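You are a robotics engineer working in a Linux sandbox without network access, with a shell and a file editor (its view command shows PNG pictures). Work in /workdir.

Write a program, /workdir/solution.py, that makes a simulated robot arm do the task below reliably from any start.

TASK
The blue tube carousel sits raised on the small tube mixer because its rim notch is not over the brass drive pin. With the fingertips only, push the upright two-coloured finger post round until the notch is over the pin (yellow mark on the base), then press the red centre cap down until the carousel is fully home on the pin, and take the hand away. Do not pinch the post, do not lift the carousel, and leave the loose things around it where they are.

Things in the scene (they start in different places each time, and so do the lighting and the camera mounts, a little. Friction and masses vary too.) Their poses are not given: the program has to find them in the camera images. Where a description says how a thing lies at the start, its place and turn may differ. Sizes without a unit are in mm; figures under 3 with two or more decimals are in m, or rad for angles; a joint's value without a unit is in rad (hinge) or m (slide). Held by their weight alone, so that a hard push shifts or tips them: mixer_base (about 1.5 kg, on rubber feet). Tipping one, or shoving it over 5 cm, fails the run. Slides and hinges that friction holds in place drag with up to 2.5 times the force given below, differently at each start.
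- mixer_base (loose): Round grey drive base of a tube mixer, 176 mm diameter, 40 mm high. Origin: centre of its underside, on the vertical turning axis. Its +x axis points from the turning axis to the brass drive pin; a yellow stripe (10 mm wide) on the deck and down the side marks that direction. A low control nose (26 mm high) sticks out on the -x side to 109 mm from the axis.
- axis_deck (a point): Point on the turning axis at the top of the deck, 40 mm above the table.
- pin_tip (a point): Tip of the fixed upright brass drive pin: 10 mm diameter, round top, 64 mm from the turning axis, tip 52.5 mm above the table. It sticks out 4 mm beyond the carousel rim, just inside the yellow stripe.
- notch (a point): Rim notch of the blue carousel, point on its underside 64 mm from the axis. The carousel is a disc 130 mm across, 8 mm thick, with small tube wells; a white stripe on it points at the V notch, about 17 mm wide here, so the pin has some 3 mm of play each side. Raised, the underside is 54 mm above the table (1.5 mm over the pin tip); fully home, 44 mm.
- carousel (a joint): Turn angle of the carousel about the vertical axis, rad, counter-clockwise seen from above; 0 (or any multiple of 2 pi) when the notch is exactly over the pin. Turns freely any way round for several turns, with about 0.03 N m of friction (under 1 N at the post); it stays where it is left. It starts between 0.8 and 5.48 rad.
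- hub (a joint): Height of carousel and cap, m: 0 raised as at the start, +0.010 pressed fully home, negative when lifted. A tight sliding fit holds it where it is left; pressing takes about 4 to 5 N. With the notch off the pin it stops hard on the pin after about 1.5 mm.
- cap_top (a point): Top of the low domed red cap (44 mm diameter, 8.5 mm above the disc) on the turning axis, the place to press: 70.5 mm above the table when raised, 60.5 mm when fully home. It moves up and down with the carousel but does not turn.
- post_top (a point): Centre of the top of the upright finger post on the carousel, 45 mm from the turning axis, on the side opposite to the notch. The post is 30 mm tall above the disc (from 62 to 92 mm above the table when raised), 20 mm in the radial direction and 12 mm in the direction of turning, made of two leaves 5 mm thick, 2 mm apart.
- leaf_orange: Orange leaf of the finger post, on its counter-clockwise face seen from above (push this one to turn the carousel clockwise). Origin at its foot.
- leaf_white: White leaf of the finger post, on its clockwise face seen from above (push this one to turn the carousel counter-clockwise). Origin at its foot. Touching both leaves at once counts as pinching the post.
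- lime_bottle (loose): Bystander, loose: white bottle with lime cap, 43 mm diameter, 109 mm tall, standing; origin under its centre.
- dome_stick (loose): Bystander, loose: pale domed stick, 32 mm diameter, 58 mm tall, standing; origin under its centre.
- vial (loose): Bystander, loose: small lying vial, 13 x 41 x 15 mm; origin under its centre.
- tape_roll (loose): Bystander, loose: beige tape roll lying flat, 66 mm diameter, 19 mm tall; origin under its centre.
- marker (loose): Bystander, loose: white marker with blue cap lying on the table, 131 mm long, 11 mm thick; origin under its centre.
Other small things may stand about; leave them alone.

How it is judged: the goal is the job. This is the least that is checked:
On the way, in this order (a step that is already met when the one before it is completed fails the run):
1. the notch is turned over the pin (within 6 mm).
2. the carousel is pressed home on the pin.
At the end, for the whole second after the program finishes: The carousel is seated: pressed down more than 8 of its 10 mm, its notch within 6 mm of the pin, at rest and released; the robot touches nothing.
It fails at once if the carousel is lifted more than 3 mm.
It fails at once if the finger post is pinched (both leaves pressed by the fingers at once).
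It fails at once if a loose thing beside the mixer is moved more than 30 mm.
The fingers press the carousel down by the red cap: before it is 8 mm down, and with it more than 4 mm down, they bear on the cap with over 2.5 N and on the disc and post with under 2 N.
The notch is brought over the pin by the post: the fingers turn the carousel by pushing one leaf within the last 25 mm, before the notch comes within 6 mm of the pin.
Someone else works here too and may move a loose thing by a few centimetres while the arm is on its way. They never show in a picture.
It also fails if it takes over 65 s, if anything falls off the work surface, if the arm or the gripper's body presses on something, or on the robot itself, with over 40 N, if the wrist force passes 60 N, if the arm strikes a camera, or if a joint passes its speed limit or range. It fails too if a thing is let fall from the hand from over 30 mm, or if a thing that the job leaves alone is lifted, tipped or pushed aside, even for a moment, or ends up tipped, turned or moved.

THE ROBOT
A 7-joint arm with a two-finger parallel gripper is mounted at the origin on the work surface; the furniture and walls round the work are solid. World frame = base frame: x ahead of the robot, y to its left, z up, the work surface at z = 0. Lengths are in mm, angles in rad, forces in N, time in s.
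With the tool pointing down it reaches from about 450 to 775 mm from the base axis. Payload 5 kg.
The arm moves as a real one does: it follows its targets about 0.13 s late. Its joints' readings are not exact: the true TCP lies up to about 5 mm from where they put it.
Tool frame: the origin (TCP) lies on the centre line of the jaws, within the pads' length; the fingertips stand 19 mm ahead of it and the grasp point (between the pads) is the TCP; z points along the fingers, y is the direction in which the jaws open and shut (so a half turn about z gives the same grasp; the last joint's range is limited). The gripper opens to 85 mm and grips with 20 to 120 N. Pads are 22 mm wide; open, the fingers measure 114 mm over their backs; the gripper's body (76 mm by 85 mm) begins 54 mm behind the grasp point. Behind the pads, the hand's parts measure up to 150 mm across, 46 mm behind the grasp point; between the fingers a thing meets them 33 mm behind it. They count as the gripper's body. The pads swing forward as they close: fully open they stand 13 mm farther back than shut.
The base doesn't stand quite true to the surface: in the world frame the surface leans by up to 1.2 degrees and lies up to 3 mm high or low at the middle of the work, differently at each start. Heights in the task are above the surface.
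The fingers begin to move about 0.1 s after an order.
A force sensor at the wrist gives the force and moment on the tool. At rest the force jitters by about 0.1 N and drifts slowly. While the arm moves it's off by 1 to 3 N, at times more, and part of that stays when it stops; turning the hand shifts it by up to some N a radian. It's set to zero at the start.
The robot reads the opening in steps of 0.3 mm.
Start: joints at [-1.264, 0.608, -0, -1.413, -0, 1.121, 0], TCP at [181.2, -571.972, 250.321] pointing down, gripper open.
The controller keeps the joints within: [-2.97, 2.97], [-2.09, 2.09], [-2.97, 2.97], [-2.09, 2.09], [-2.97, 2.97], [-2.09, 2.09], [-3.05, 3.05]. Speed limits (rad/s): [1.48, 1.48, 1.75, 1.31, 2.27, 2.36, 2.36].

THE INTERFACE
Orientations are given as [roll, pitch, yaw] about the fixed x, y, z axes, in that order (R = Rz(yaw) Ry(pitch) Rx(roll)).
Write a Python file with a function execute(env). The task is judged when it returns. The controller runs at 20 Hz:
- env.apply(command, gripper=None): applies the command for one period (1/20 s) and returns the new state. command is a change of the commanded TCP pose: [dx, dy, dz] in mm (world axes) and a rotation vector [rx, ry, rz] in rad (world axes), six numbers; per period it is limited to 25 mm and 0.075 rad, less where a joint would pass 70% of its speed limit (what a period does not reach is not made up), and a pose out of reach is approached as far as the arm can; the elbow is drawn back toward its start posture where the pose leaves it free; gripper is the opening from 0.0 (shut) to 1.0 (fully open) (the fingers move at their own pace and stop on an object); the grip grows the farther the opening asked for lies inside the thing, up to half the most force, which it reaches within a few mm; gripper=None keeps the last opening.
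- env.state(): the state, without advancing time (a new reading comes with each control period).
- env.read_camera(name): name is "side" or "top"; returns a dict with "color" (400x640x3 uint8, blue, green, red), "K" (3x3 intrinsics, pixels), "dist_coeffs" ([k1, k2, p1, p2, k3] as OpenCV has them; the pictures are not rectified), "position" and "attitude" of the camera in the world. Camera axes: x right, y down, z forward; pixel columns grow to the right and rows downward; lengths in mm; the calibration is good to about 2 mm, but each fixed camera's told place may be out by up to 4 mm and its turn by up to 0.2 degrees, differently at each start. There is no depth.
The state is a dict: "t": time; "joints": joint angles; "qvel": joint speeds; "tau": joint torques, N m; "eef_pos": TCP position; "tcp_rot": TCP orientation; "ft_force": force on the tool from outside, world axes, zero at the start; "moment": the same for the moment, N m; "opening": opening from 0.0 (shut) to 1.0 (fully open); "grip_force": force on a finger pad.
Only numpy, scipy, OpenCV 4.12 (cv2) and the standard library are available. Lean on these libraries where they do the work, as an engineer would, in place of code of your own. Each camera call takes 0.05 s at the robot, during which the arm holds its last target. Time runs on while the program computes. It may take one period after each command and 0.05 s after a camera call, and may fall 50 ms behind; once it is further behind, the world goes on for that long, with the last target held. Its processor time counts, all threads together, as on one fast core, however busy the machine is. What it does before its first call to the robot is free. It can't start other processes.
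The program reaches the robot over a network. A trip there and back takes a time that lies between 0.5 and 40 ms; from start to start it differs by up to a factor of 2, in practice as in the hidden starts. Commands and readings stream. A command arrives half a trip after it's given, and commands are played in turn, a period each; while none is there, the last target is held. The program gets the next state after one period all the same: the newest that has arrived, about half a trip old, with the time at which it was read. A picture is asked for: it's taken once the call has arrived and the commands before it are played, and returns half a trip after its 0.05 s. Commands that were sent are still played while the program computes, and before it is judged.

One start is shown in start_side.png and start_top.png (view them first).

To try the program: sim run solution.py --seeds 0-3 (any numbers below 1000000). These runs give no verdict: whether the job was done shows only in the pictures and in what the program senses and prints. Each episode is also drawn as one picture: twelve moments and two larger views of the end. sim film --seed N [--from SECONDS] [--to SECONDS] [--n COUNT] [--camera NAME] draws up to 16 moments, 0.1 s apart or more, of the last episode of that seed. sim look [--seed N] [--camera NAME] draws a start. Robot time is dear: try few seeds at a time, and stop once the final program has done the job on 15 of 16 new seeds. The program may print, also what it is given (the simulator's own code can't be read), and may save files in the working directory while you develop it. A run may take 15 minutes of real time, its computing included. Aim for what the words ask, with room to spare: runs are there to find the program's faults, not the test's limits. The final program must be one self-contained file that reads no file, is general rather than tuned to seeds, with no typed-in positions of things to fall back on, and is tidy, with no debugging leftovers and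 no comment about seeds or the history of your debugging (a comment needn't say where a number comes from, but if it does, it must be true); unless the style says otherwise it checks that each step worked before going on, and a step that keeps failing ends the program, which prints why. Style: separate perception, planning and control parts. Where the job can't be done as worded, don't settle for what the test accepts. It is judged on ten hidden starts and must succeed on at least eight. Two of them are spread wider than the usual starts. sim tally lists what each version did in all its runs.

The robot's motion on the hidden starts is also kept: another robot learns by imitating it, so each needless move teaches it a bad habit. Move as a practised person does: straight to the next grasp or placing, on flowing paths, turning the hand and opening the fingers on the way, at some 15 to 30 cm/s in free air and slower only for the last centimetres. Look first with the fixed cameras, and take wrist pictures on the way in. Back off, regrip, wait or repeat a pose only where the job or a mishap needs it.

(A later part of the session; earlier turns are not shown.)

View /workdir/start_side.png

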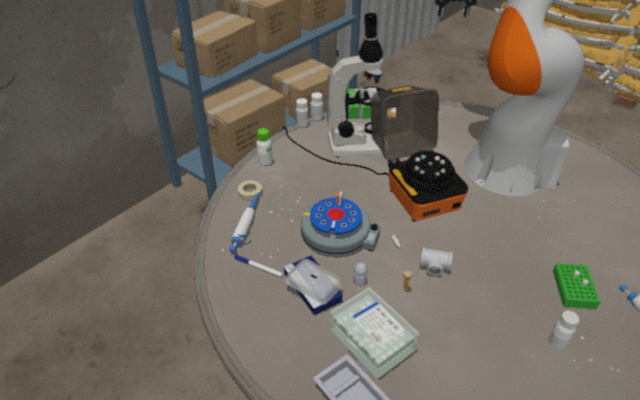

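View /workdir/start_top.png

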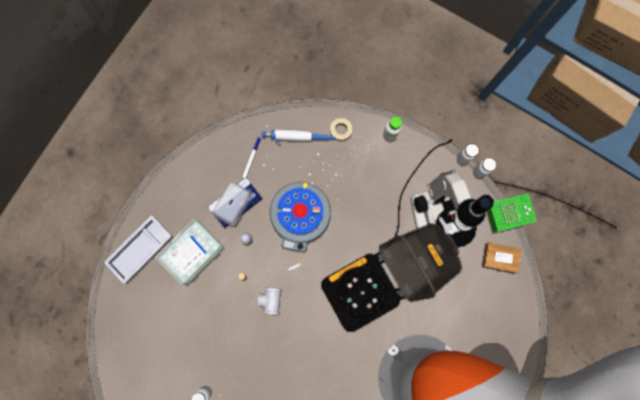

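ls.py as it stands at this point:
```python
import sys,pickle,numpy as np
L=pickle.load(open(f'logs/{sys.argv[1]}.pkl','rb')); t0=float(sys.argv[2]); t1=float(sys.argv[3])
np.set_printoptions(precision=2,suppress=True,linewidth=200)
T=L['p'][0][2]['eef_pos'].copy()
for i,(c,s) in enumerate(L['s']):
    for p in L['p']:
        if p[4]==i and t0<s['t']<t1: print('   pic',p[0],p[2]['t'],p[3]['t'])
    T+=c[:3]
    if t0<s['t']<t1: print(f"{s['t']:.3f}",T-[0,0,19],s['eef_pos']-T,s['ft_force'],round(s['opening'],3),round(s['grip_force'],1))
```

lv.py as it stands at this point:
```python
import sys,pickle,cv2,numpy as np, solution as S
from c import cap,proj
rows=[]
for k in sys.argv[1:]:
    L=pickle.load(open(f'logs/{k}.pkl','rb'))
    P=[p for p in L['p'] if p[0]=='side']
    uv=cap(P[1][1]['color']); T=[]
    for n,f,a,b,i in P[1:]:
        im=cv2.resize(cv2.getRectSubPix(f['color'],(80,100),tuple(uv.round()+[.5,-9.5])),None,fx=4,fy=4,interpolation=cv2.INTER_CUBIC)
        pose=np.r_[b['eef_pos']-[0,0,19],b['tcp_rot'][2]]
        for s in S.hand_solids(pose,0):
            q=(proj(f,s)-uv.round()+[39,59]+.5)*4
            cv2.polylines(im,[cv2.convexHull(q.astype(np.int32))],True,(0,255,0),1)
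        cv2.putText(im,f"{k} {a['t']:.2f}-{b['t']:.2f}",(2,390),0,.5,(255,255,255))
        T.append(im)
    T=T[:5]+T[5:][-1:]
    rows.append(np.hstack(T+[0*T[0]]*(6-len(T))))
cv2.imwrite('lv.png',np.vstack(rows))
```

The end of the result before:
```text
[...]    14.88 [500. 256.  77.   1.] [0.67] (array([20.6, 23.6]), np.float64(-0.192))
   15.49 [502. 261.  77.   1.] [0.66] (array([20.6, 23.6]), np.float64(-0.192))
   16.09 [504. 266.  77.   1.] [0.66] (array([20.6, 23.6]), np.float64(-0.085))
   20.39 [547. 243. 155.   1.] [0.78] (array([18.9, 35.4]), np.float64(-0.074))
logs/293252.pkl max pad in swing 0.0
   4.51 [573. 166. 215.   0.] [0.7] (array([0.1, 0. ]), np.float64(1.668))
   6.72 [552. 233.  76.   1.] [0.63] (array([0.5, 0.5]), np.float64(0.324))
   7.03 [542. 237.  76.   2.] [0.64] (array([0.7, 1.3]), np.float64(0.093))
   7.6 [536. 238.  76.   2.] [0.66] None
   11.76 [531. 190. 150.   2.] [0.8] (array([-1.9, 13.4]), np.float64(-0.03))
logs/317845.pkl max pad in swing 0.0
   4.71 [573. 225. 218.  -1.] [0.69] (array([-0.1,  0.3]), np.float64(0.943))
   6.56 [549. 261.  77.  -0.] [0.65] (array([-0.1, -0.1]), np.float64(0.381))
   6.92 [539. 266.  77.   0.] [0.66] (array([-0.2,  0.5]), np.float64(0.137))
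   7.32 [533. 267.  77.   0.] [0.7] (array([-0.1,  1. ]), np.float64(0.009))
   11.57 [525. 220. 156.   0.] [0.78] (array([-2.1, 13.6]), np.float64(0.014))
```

```bash
cd /workdir; rm logs/*; cat solution.py tail.py > dev.py; sim run dev.py --seeds 2,5,9,20,21,22 | grep -v drawn
```

```text
seed 2: ran (15.22 s)
  peaks (forces smoothed over 0.04 s; joint_speed as a share of its limit): {'wrist_N': 18.59, 'joint_speed': 0.45}; upsets: ['mixer_base was moved 19 mm at 4.7 s']
  printed:
    DBG [525.3 219.4] -1.025 2.678
    DBG t hand [537. 172. 216.  -2.] shift [ 0.1 -0. ] turn -0.002
    DBG t hand [536. 173. 115.  -2.] shift [16.5 -8.8] turn 0.004
    DBG t 8.47 now 2.348 left 0.502 goal 2.744 nominal 2.678
    DBG t 9.02 now 2.674 left 0.150 goal 2.750 nominal 2.678
    DBG t 9.53 now 2.750 left 0.012 goal 2.758 nominal 2.678
    DBG stop z 61.1
    Seated: stroke felt 10.6 mm, depth seen 10.3 mm, notch 0.1 mm off the pin.
    log 274607
seed 5: ran (13.52 s)
  peaks (forces smoothed over 0.04 s; joint_speed as a share of its limit): {'wrist_N': 17.75, 'joint_speed': 0.44}
  printed:
    DBG [479.8 262.5] 0.685 -0.883
    DBG t hand [514. 228. 216.  -0.] shift [0.  0.1] turn -0.001
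    DBG t hand [514. 228. 115.  -0.] shift [-0.   0.1] turn -0.003
    DBG t 6.82 now 0.553 left 0.459 goal 0.888 nominal 0.883
    DBG t 7.27 now 0.818 left 0.168 goal 0.906 nominal 0.883
    DBG t 7.82 now 0.906 left 0.015 goal 0.917 nominal 0.883
    DBG stop z 61.1
    Seated: stroke felt 10.6 mm, depth seen 10.5 mm, notch 0.6 mm off the pin.
    log 271119
seed 9: ran (15.13 s)
  peaks (forces smoothed over 0.04 s; joint_speed as a share of its limit): {'wrist_N': 18.87, 'joint_speed': 0.51}; upsets: ['mixer_base was moved 22 mm at 5.3 s']
  printed:
    DBG [522.1 271.4] 0.958 2.13
    DBG t hand [541. 315. 216.   0.] shift [-0.   0.1] turn 0.000
    DBG t hand [540. 316. 115.   0.] shift [-18.9 -11. ] turn -0.003
    DBG t 8.67 now 1.800 left 0.452 goal 2.117 nominal 2.130
    DBG t 9.12 now 2.047 left 0.105 goal 2.094 nominal 2.130
    DBG t 9.53 now 2.094 left 0.001 goal 2.091 nominal 2.130
    DBG stop z 62.3
    Seated: stroke felt 10.8 mm, depth seen 9.7 mm, notch 0.0 mm off the pin.
    log 285761
seed 20: ran (14.92 s)
  peaks (forces smoothed over 0.04 s; joint_speed as a share of its limit): {'wrist_N': 20.96, 'joint_speed': 0.49}; upsets: ['mixer_base was moved 26 mm at 4.8 s']
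  printed:
    DBG [474.4 331.9] -0.791 -2.321
    DBG t hand [507. 296. 213.   3.] shift [-21.6  16.3] turn -0.003
    DBG t hand [485. 313. 114.   3.] shift [-0. -0.] turn -0.001
    DBG t 8.32 now 1.991 left 0.586 goal 2.468 nominal 2.321
    DBG t 9.02 now 2.398 left 0.075 goal 2.416 nominal 2.321
    DBG t 9.32 now 2.416 left -0.010 goal 2.401 nominal 2.321
    DBG stop z 62.2
    Seated: stroke felt 10.5 mm, depth seen 10.0 mm, notch 1.0 mm off the pin.
    log 283961
seed 21: ran (14.72 s)
  peaks (forces smoothed over 0.04 s; joint_speed as a share of its limit): {'wrist_N': 19.76, 'joint_speed': 0.45}
  printed:
    DBG [447.  346.4] -0.946 2.714
    DBG t hand [460. 300. 210.  -2.] shift [-0.   0.1] turn -0.001
    DBG t hand [460. 300. 114.  -2.] shift [0.2 0.2] turn 0.002
    DBG t 8.57 now 2.384 left 0.429 goal 2.688 nominal 2.714
    DBG t 8.97 now 2.617 left 0.147 goal 2.683 nominal 2.714
    DBG t 9.42 now 2.683 left -0.000 goal 2.676 nominal 2.714
    DBG stop z 65.1
    Seated: stroke felt 10.6 mm, depth seen 10.4 mm, notch 0.7 mm off the pin.
    log 318371
seed 22: ran (15.72 s)
  peaks (forces smoothed over 0.04 s; joint_speed as a share of its limit): {'wrist_N': 21.31, 'joint_speed': 0.49}
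  printed:
    DBG [502.  296.8] 0.523 -2.957
    DBG t hand [523. 340. 214.   2.] shift [0. 0.] turn -0.002
    DBG t hand [523. 340. 114.   2.] shift [-0.   0.2] turn 0.001
    DBG t 8.97 now 2.627 left 0.480 goal 2.990 nominal 2.957
    DBG t 9.47 now 2.920 left 0.174 goal 3.020 nominal 2.957
    DBG t 10.02 now 3.020 left 0.007 goal 3.022 nominal 2.957
    DBG stop z 61.2
    Seated: stroke felt 10.5 mm, depth seen 10.0 mm, notch 0.3 mm off the pin.
    log 309342
6 run
```

```bash
cd /workdir; python ls.py 285761 4.8 7.2; python ls.py 283961 4.5 5.0;  python ls.py 283961 7.9 13.5; python lv.py 283961 285761 309342 271119
```

View /workdir/lv.png

```text
4.808 [541.46 313.49 248.32] [ 2.9  -4.52 32.75] [ 0.05  0.56 -0.17] 0.0 0.0
4.858 [540.86 314.58 234.5 ] [ 2.36 -3.49 32.85] [-0.87  0.55 -0.57] 0.0 0.0
4.908 [540.47 315.28 221.89] [ 1.83 -2.52 31.68] [0.37 1.89 0.17] 0.0 0.0
4.958 [540.24 315.7  210.52] [ 1.33 -1.72 29.59] [-1.18  1.32 -0.73] 0.0 0.0
5.008 [540.13 315.91 200.39] [ 0.89 -1.06 27.04] [-0.55  0.45 -1.75] 0.0 0.0
5.058 [540.09 315.98 191.51] [ 0.53 -0.57 24.25] [-0.44  0.95 -1.43] 0.0 0.0
   pic side 5.0583 5.1083
5.158 [540.08 315.98 183.51] [-0.02 -0.2  14.58] [-0.94 -0.18 -1.42] 0.0 0.0
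5.208 [540.08 315.98 175.98] [ 0.04 -0.05 16.16] [-0.34  0.48  0.81] 0.0 0.0
5.258 [540.08 315.98 168.89] [ 0.1   0.04 16.7 ] [-0.77 -0.09 -0.25] 0.0 0.0
5.308 [540.08 315.98 162.21] [ 0.1   0.06 16.43] [ 0.09  0.17 -1.73] 0.0 0.0
5.358 [540.08 315.98 155.92] [ 0.07  0.06 15.77] [ 0.63  0.61 -0.43] 0.0 0.0
5.408 [540.08 315.99 150.  ] [ 0.04  0.04 14.98] [ 0.42  0.39 -0.08] 0.0 0.0
5.458 [540.08 315.99 144.43] [ 0.03  0.03 14.16] [ 0.22 -0.11 -0.68] 0.0 0.0
5.508 [540.08 315.99 139.18] [ 0.    0.04 13.36] [-1.02  0.54 -0.21] 0.0 0.0
5.558 [540.08 315.99 134.24] [ 0.05  0.06 12.63] [-0.34  0.64 -0.41] 0.0 0.0
5.608 [540.08 315.99 129.59] [ 0.01  0.03 11.87] [-0.39  0.43 -0.83] 0.0 0.0
5.658 [540.08 315.99 125.21] [-0.    0.02 11.17] [-0.59 -0.1  -0.66] 0.0 0.0
5.708 [540.08 315.99 121.09] [-0.01  0.02 10.52] [-0.21 -0.71 -0.6 ] 0.0 0.0
5.758 [540.08 315.99 117.21] [-0.01  0.02  9.9 ] [ 0.06  0.35 -0.11] 0.0 0.0
5.808 [540.08 315.99 113.55] [-0.02  0.02  9.32] [-0.82  0.33 -0.77] 0.0 0.0
5.858 [540.08 315.99 110.11] [-0.02  0.02  8.78] [-0.65  0.6  -0.96] 0.0 0.0
5.908 [540.08 315.99 106.87] [-0.01  0.    8.27] [-0.52  0.73 -0.7 ] 0.0 0.0
   pic side 5.9083 5.9667
6.017 [537.76 314.62 108.18] [2.16 1.3  0.75] [ 0.67  1.33 -1.37] 0.0 0.0
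6.067 [535.4  313.24 109.42] [ 3.75  2.23 -1.3 ] [ 0.43  0.74 -1.32] 0.0 0.0
6.117 [533.01 311.83 110.58] [ 4.73  2.81 -2.16] [-0.11  0.77 -0.81] 0.0 0.0
6.167 [530.58 310.4  111.6 ] [ 5.26  3.13 -2.37] [ 0.12  0.52 -0.8 ] 0.0 0.0
6.217 [528.1  308.94 112.41] [ 5.59  3.31 -2.22] [ 0.23  0.92 -0.85] 0.0 0.0
6.267 [525.54 307.44 112.86] [ 5.84  3.46 -1.72] [ 0.02  0.49 -0.2 ] 0.0 0.0
6.317 [523.   305.94 112.44] [ 5.96  3.52 -0.54] [-0.32  0.52  0.04] 0.0 0.0
6.367 [521.43 305.02 110.2 ] [5.09 3.02 2.03] [-0.37  0.43  0.08] 0.0 0.0
6.417 [521.3  304.94 107.21] [3.07 1.82 4.48] [-1.14  0.12  0.48] 0.0 0.0
6.467 [521.3  304.94 104.21] [1.59 0.94 5.9 ] [-0.71  0.21  0.05] 0.0 0.0
6.517 [521.3  304.94 101.21] [0.78 0.47 6.6 ] [ 0.12  0.91 -0.14] 0.0 0.0
6.567 [521.3  304.94  98.21] [0.42 0.26 6.93] [-0.77  1.22 -0.32] 0.0 0.0
6.617 [521.3  304.94  95.21] [0.19 0.13 7.04] [-0.36  0.7  -0.66] 0.0 0.0
6.667 [521.3  304.94  92.21] [0.09 0.07 7.09] [-0.65  1.14 -0.09] 0.0 0.0
6.717 [521.3  304.94  89.21] [0.04 0.04 7.11] [-0.71  0.3  -0.61] 0.0 0.0
6.767 [521.08 304.98  86.23] [ 0.23 -0.01  7.11] [-0.39  0.27 -0.3 ] 0.0 0.0
6.817 [520.05 305.16  83.44] [ 1.18 -0.19  6.92] [-0.11  0.77  0.03] 0.0 0.0
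6.867 [518.15 305.5   81.15] [ 2.67 -0.47  6.27] [ 0.1   0.03 -0.39] 0.0 0.0
6.917 [515.69 305.93  79.51] [ 4.1  -0.79  5.16] [ 0.32  0.25 -0.54] 0.0 0.0
6.967 [512.95 306.42  78.41] [ 5.28 -0.98  3.97] [ 0.01  0.43 -0.46] 0.0 0.0
7.017 [510.08 306.93  77.7 ] [ 6.04 -1.12  2.86] [-0.58  0.46 -0.73] 0.0 0.0
7.067 [507.15 307.45  77.27] [ 6.48 -1.18  1.93] [ 0.2   0.88 -0.65] 0.0 0.0
7.117 [504.21 307.97  77.06] [ 6.74 -1.21  1.23] [-0.25  0.09 -1.2 ] 0.0 0.0
7.167 [501.25 308.42  77.  ] [ 6.88 -1.16  0.68] [ 0.03  0.28 -0.84] 0.0 0.0
4.508 [512.41 286.99 299.73] [ 5.47 -8.86 31.51] [2.11 0.16 1.62] 0.0 0.0
4.558 [510.94 289.52 286.04] [ 4.71 -7.38 32.02] [1.83 1.64 1.68] 0.0 0.0
4.608 [509.75 291.56 272.25] [ 4.02 -6.09 32.37] [2.51 0.11 0.31] 0.0 0.0
4.658 [508.78 293.2  258.38] [ 3.39 -4.93 32.69] [ 1.57 -0.46 -0.21] 0.0 0.0
4.708 [508.03 294.46 244.45] [ 2.82 -3.92 32.91] [ 1.81 -0.54  0.92] 0.0 0.0
4.758 [507.5  295.35 230.95] [ 2.27 -2.98 32.6 ] [ 1.22 -0.37  0.53] 0.0 0.0
4.808 [507.16 295.92 218.68] [ 1.74 -2.12 31.15] [ 1.3  -0.4   0.02] 0.0 0.0
4.858 [506.97 296.24 207.64] [ 1.25 -1.39 28.94] [ 0.73 -0.47 -0.7 ] 0.0 0.0
4.908 [506.87 296.39 197.85] [ 0.84 -0.86 26.31] [ 0.81 -0.25 -0.84] 0.0 0.0
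4.958 [506.85 296.43 190.  ] [ 0.52 -0.44 22.84] [ 0.27 -0.52 -1.74] 0.0 0.0
7.908 [406.81 334.1   77.  ] [ 2.64 -6.76 -0.11] [-1.05 -3.6   0.69] 0.0 0.8
7.958 [406.02 336.99  77.  ] [ 2.2  -6.92 -0.11] [-1.73 -2.92  0.5 ] 0.0 0.9
8.008 [405.41 339.93  77.  ] [ 1.78 -7.06 -0.11] [-2.16 -3.31  0.9 ] 0.0 0.9
8.058 [404.98 342.9   77.  ] [ 1.33 -7.17 -0.12] [-1.71 -2.53  0.53] 0.0 0.9
8.108 [404.74 345.89  77.  ] [ 0.89 -7.24 -0.12] [-2.1  -3.17  1.02] 0.0 0.9
8.158 [404.69 348.89  77.  ] [ 0.43 -7.3  -0.12] [-1.56 -2.58  1.  ] 0.0 0.9
8.208 [404.82 351.88  77.  ] [-0.02 -7.31 -0.12] [-1.8  -2.97  0.3 ] 0.0 0.9
8.258 [404.93 353.15  77.  ] [-0.27 -5.62 -0.12] [-3.2  -2.39  0.2 ] 0.0 0.9
   pic side 8.2583 8.3167
8.367 [405.12 354.74  77.  ] [-0.49 -2.9  -0.11] [-2.12 -2.49  0.56] 0.0 0.9
8.417 [405.36 356.32  77.  ] [-0.65 -3.35 -0.11] [-2.77 -3.06  0.22] 0.0 0.9
8.467 [405.66 357.89  77.  ] [-0.78 -3.63 -0.09] [-2.79 -3.02  0.32] 0.0 0.9
8.517 [406.   359.45  77.  ] [-0.91 -3.74 -0.09] [-2.85 -2.06 -0.18] 0.0 0.9
8.567 [406.4 361.   77. ] [-1.05 -3.77 -0.08] [-3.31 -2.63 -0.17] 0.0 0.9
8.617 [406.85 362.54  77.  ] [-1.18 -3.76 -0.08] [-3.36 -2.75 -0.07] 0.0 0.9
8.667 [407.35 364.06  77.  ] [-1.3  -3.74 -0.08] [-3.48 -1.88  0.31] 0.0 1.0
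8.717 [407.9  365.56  77.  ] [-1.43 -3.69 -0.08] [-3.51 -1.63  0.24] 0.0 1.0
8.767 [408.5  367.04  77.  ] [-1.55 -3.65 -0.08] [-3.42 -2.58  0.04] 0.0 1.0
8.817 [409.15 368.51  77.  ] [-1.67 -3.59 -0.07] [-3.81 -1.91  0.46] 0.0 1.0
8.867 [409.85 369.95  77.  ] [-1.79 -3.54 -0.07] [-3.81 -2.03  0.66] 0.0 1.0
8.917 [410.6  371.36  77.  ] [-1.9  -3.48 -0.07] [-4.34 -1.4   0.77] 0.0 1.0
8.967 [410.78 371.7   77.  ] [-1.42 -2.38 -0.07] [-3.61 -1.1   0.32] 0.0 1.0
   pic side 8.9667 9.0167
9.067 [411.13 372.31  77.  ] [-0.92 -1.18 -0.08] [-3.47 -0.65  0.48] 0.0 1.0
9.117 [411.19 372.42  77.  ] [-0.7  -0.85 -0.08] [-3.08 -1.24  0.58] 0.0 1.0
9.167 [411.19 372.42  77.  ] [-0.53 -0.42 -0.08] [-3.69 -0.8   0.22] 0.0 1.0
9.217 [411.19 372.42  77.  ] [-0.38 -0.18 -0.07] [-3.7 -0.4  0.5] 0.0 1.0
9.267 [411.19 372.42  77.  ] [-0.33 -0.07 -0.07] [-3.76 -0.43  0.78] 0.0 1.0
   pic side 9.2667 9.3167
9.367 [410.88 371.53  77.82] [ 0.02  0.85 -0.86] [-3.5  -0.59  0.58] 0.0 0.9
9.417 [410.67 369.58  79.36] [ 0.2   2.52 -2.15] [-0.92 -0.91 -0.16] 0.0 0.2
9.467 [411.23 366.44  81.31] [-0.4   4.75 -3.36] [-0.69 -0.32  0.21] 0.0 0.0
9.517 [412.8  362.66  83.16] [-1.9   6.79 -3.95] [-1.09 -0.22  0.03] 0.0 0.0
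9.567 [414.94 358.98  84.61] [-3.45  7.87 -3.81] [-0.94 -0.74  0.28] 0.0 0.0
9.617 [417.42 355.42  85.78] [-4.64  8.28 -3.37] [-1.19 -1.35  0.29] 0.0 0.0
9.667 [420.12 351.95  86.75] [-5.47  8.37 -2.85] [-1.03 -0.94  0.66] 0.0 0.0
9.717 [423.05 348.65  87.63] [-6.17  8.18 -2.47] [-0.82 -1.7   0.81] 0.0 0.0
9.767 [426.31 345.67  88.46] [-6.9   7.72 -2.23] [-0.74 -1.35  0.65] 0.0 0.0
9.817 [430.   343.22  89.2 ] [-7.77  6.9  -2.01] [-1.18 -1.14  0.57] 0.0 0.0
9.867 [434.19 341.72  89.77] [-8.77  5.45 -1.71] [-0.75 -1.86  0.11] 0.0 0.0
9.917 [438.65 341.69  90.05] [-9.64  3.07 -1.24] [-0.31 -2.29  0.63] 0.0 0.0
9.967 [442.86 343.22  89.97] [-9.88  0.02 -0.58] [-0.75 -2.06  0.38] 0.0 0.0
10.017 [446.83 345.24  89.36] [-9.7  -2.33  0.35] [-0.44 -2.14  0.32] 0.0 0.0
10.067 [450.51 347.1   87.61] [-9.24 -3.46  2.05] [-0.72 -1.92  0.77] 0.0 0.0
10.117 [452.35 348.03  85.08] [-7.14 -3.05  3.93] [-0.22 -2.02  0.19] 0.0 0.0
10.167 [452.77 348.24  83.07] [-4.29 -1.92  4.53] [-0.23 -0.62 -0.13] 0.0 0.0
10.217 [452.79 348.25  82.5 ] [-2.17 -0.99  3.29] [ 0.42 -0.71 -0.12] 0.0 0.0
10.267 [452.79 348.25  82.  ] [-1.06 -0.5   2.23] [ 0.04 -1.37 -0.06] 0.0 0.0
10.317 [452.79 348.25  81.5 ] [-0.53 -0.27  1.64] [-0.28 -1.21 -0.03] 0.0 0.0
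10.367 [452.79 348.25  81.  ] [-0.26 -0.15  1.38] [-0.21 -1.54  0.52] 0.0 0.0
10.417 [452.79 348.25  80.5 ] [-0.12 -0.07  1.27] [-0.8  -1.21  0.71] 0.0 0.0
10.467 [452.79 348.25  80.  ] [-0.07 -0.04  1.22] [-0.73 -1.33  0.29] 0.0 0.0
10.517 [452.79 348.25  79.5 ] [-0.03 -0.02  1.2 ] [-0.64 -1.42 -0.01] 0.0 0.0
10.567 [452.79 348.25  79.  ] [-0.02 -0.02  1.19] [-0.5  -0.99  0.04] 0.0 0.0
10.617 [452.79 348.25  78.5 ] [-0.   -0.01  1.19] [-0.62 -1.2   0.14] 0.0 0.0
10.667 [452.79 348.25  78.  ] [ 0.   -0.01  1.19] [-0.7  -1.05 -0.04] 0.0 0.0
10.717 [452.79 348.25  77.5 ] [ 0.   -0.01  1.19] [-0.46 -1.23  0.41] 0.0 0.0
10.767 [452.79 348.25  77.  ] [-0.   -0.    1.18] [-0.76 -1.25  0.53] 0.0 0.0
10.817 [452.79 348.25  76.5 ] [ 0.   -0.01  1.19] [-0.77 -1.38  0.35] 0.0 0.0
10.867 [452.79 348.25  76.  ] [ 0.   -0.01  1.19] [-0.87 -1.29  0.46] 0.0 0.0
10.917 [452.79 348.25  75.5 ] [-0.01 -0.    1.19] [-0.9  -0.91  0.32] 0.0 0.0
10.967 [452.79 348.25  75.  ] [ 0.01 -0.    1.19] [-0.65 -1.4   0.27] 0.0 0.0
11.017 [452.79 348.25  74.5 ] [ 0.   -0.    1.19] [-0.69 -1.09  0.31] 0.0 0.0
11.067 [452.79 348.25  74.  ] [ 0.   -0.    1.19] [-1.36 -1.67  0.2 ] 0.0 0.0
11.117 [452.79 348.25  73.5 ] [ 0.   -0.01  1.19] [-1.01 -1.72  0.44] 0.0 0.0
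11.167 [452.79 348.25  73.  ] [-0.   -0.01  1.19] [-0.96 -1.16  0.51] 0.0 0.0
11.217 [452.79 348.25  72.5 ] [-0.   -0.    1.18] [-1.1  -1.34  0.74] 0.0 0.0
11.267 [452.79 348.25  72.  ] [ 0.01 -0.01  1.19] [-1.06 -1.2   0.29] 0.0 0.0
11.317 [452.79 348.25  71.5 ] [ 0.   -0.    1.19] [-1.   -1.5   2.18] 0.0 0.7
11.367 [452.79 348.25  71.  ] [0.04 0.05 1.3 ] [-2.63 -1.86 11.62] -0.0 5.3
11.417 [452.79 348.25  70.5 ] [0.05 0.07 1.43] [-2.61 -2.82 11.28] -0.0 5.4
11.467 [452.79 348.25  70.  ] [0.06 0.07 1.45] [-2.68 -2.71 10.96] -0.0 5.4
11.517 [452.79 348.25  69.5 ] [0.06 0.07 1.46] [-2.54 -2.59 11.4 ] -0.0 5.4
11.567 [452.79 348.25  69.  ] [0.07 0.07 1.46] [-2.41 -2.67 11.5 ] -0.0 5.4
11.617 [452.79 348.25  68.5 ] [0.08 0.07 1.47] [-2.38 -2.6  11.15] -0.0 5.4
11.667 [452.79 348.25  68.  ] [0.08 0.06 1.47] [-2.23 -2.32 11.36] -0.0 5.4
11.717 [452.79 348.25  67.5 ] [0.09 0.05 1.47] [-2.15 -2.32 11.53] -0.0 5.4
11.767 [452.79 348.25  67.  ] [0.09 0.06 1.47] [-2.37 -2.61 10.9 ] -0.0 5.4
11.817 [452.79 348.25  66.5 ] [0.1  0.05 1.47] [-2.44 -2.38 11.16] -0.0 5.4
11.867 [452.79 348.25  66.  ] [0.1  0.05 1.47] [-2.39 -2.32 11.05] -0.0 5.4
11.917 [452.79 348.25  65.5 ] [0.11 0.05 1.47] [-2.43 -2.74 10.94] -0.0 5.4
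11.967 [452.79 348.25  65.  ] [0.11 0.05 1.47] [-2.5  -2.74 11.19] -0.0 5.4
12.017 [452.79 348.25  64.5 ] [0.12 0.04 1.47] [-2.4  -3.29 11.12] -0.0 5.4
12.067 [452.79 348.25  64.  ] [0.12 0.05 1.48] [-2.27 -3.27 11.1 ] -0.0 5.4
12.117 [452.79 348.25  63.5 ] [0.13 0.04 1.48] [-2.11 -3.31 11.3 ] -0.0 5.4
12.167 [452.79 348.25  63.3 ] [0.13 0.04 1.18] [-1.84 -3.12 10.83] -0.0 5.4
12.217 [452.79 348.25  63.1 ] [0.14 0.03 0.97] [-2.15 -3.26 11.17] -0.0 5.4
12.267 [452.79 348.25  62.9 ] [0.15 0.04 0.86] [-2.08 -3.4  10.91] -0.0 5.4
12.317 [452.79 348.25  62.7 ] [0.14 0.03 0.81] [-1.92 -3.5  11.23] -0.0 5.4
12.367 [452.79 348.25  62.5 ] [0.15 0.03 0.78] [-1.99 -3.41 11.19] -0.0 5.4
12.417 [452.79 348.25  62.3 ] [0.16 0.03 0.77] [-2.05 -3.47 10.81] -0.0 5.4
12.467 [452.79 348.25  62.1 ] [0.16 0.03 0.76] [-2.37 -3.1  11.02] -0.0 5.4
12.517 [452.79 348.25  61.9 ] [0.16 0.03 0.77] [-2.21 -3.16 10.72] -0.0 5.4
12.567 [452.79 348.25  61.7 ] [0.16 0.02 0.77] [-2.1  -3.09 10.84] -0.0 5.4
12.617 [452.79 348.25  61.5 ] [0.17 0.04 0.79] [-2.83 -3.6  15.19] -0.0 7.6
12.667 [452.79 348.25  61.3 ] [0.18 0.06 0.89] [-3.76 -4.27 19.53] -0.0 9.8
12.717 [452.79 348.25  63.05] [ 0.19  0.08 -0.92] [-4.37 -4.85 21.86] -0.0 11.0
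12.767 [452.79 348.25  66.05] [ 0.14  0.01 -3.59] [-1.38 -3.48  6.33] -0.0 3.5
12.817 [452.79 348.25  70.3 ] [ 0.03 -0.04 -6.72] [-0.61 -1.4  -1.48] -0.0 0.0
12.867 [452.79 348.25  75.8 ] [-0.08 -0.06 -9.78] [-1.08 -1.29 -1.5 ] 0.0 0.0
12.917 [452.79 348.25  82.55] [ -0.09  -0.06 -12.77] [-0.53 -1.22 -1.03] 0.0 0.0
12.967 [452.79 348.25  90.55] [ -0.09  -0.05 -15.74] [-1.04 -1.7  -0.67] 0.0 0.0
13.017 [452.79 348.25  98.55] [ -0.07  -0.03 -17.49] [-0.13 -0.98 -0.66] 0.0 0.0
13.067 [452.79 348.25 106.55] [ -0.03   0.01 -18.35] [-0.46 -0.82  0.41] 0.0 0.0
13.117 [452.79 348.25 114.55] [  0.01   0.04 -18.74] [-1.89 -0.46 -0.14] 0.0 0.0
13.167 [452.79 348.25 122.55] [  0.05   0.07 -18.92] [-0.89 -0.32 -0.66] 0.0 0.0
13.217 [452.79 348.25 130.55] [  0.06   0.08 -19.  ] [-0.87 -1.63 -0.35] 0.0 0.0
13.267 [452.79 348.25 138.53] [  0.07   0.09 -19.01] [-0.59 -1.18  0.99] 0.0 0.0
13.317 [452.79 348.25 145.26] [  0.09   0.1  -17.79] [-0.88 -0.66  0.36] 0.0 0.0
13.367 [452.79 348.25 150.73] [  0.11   0.12 -15.67] [-0.74 -1.4   0.37] 0.0 0.0
13.417 [452.79 348.25 154.96] [  0.13   0.12 -13.08] [-0.66 -1.6   1.99] 0.0 0.0
13.467 [452.79 348.25 157.94] [  0.14   0.13 -10.28] [-0.52 -1.51  1.46] 0.0 0.0
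```

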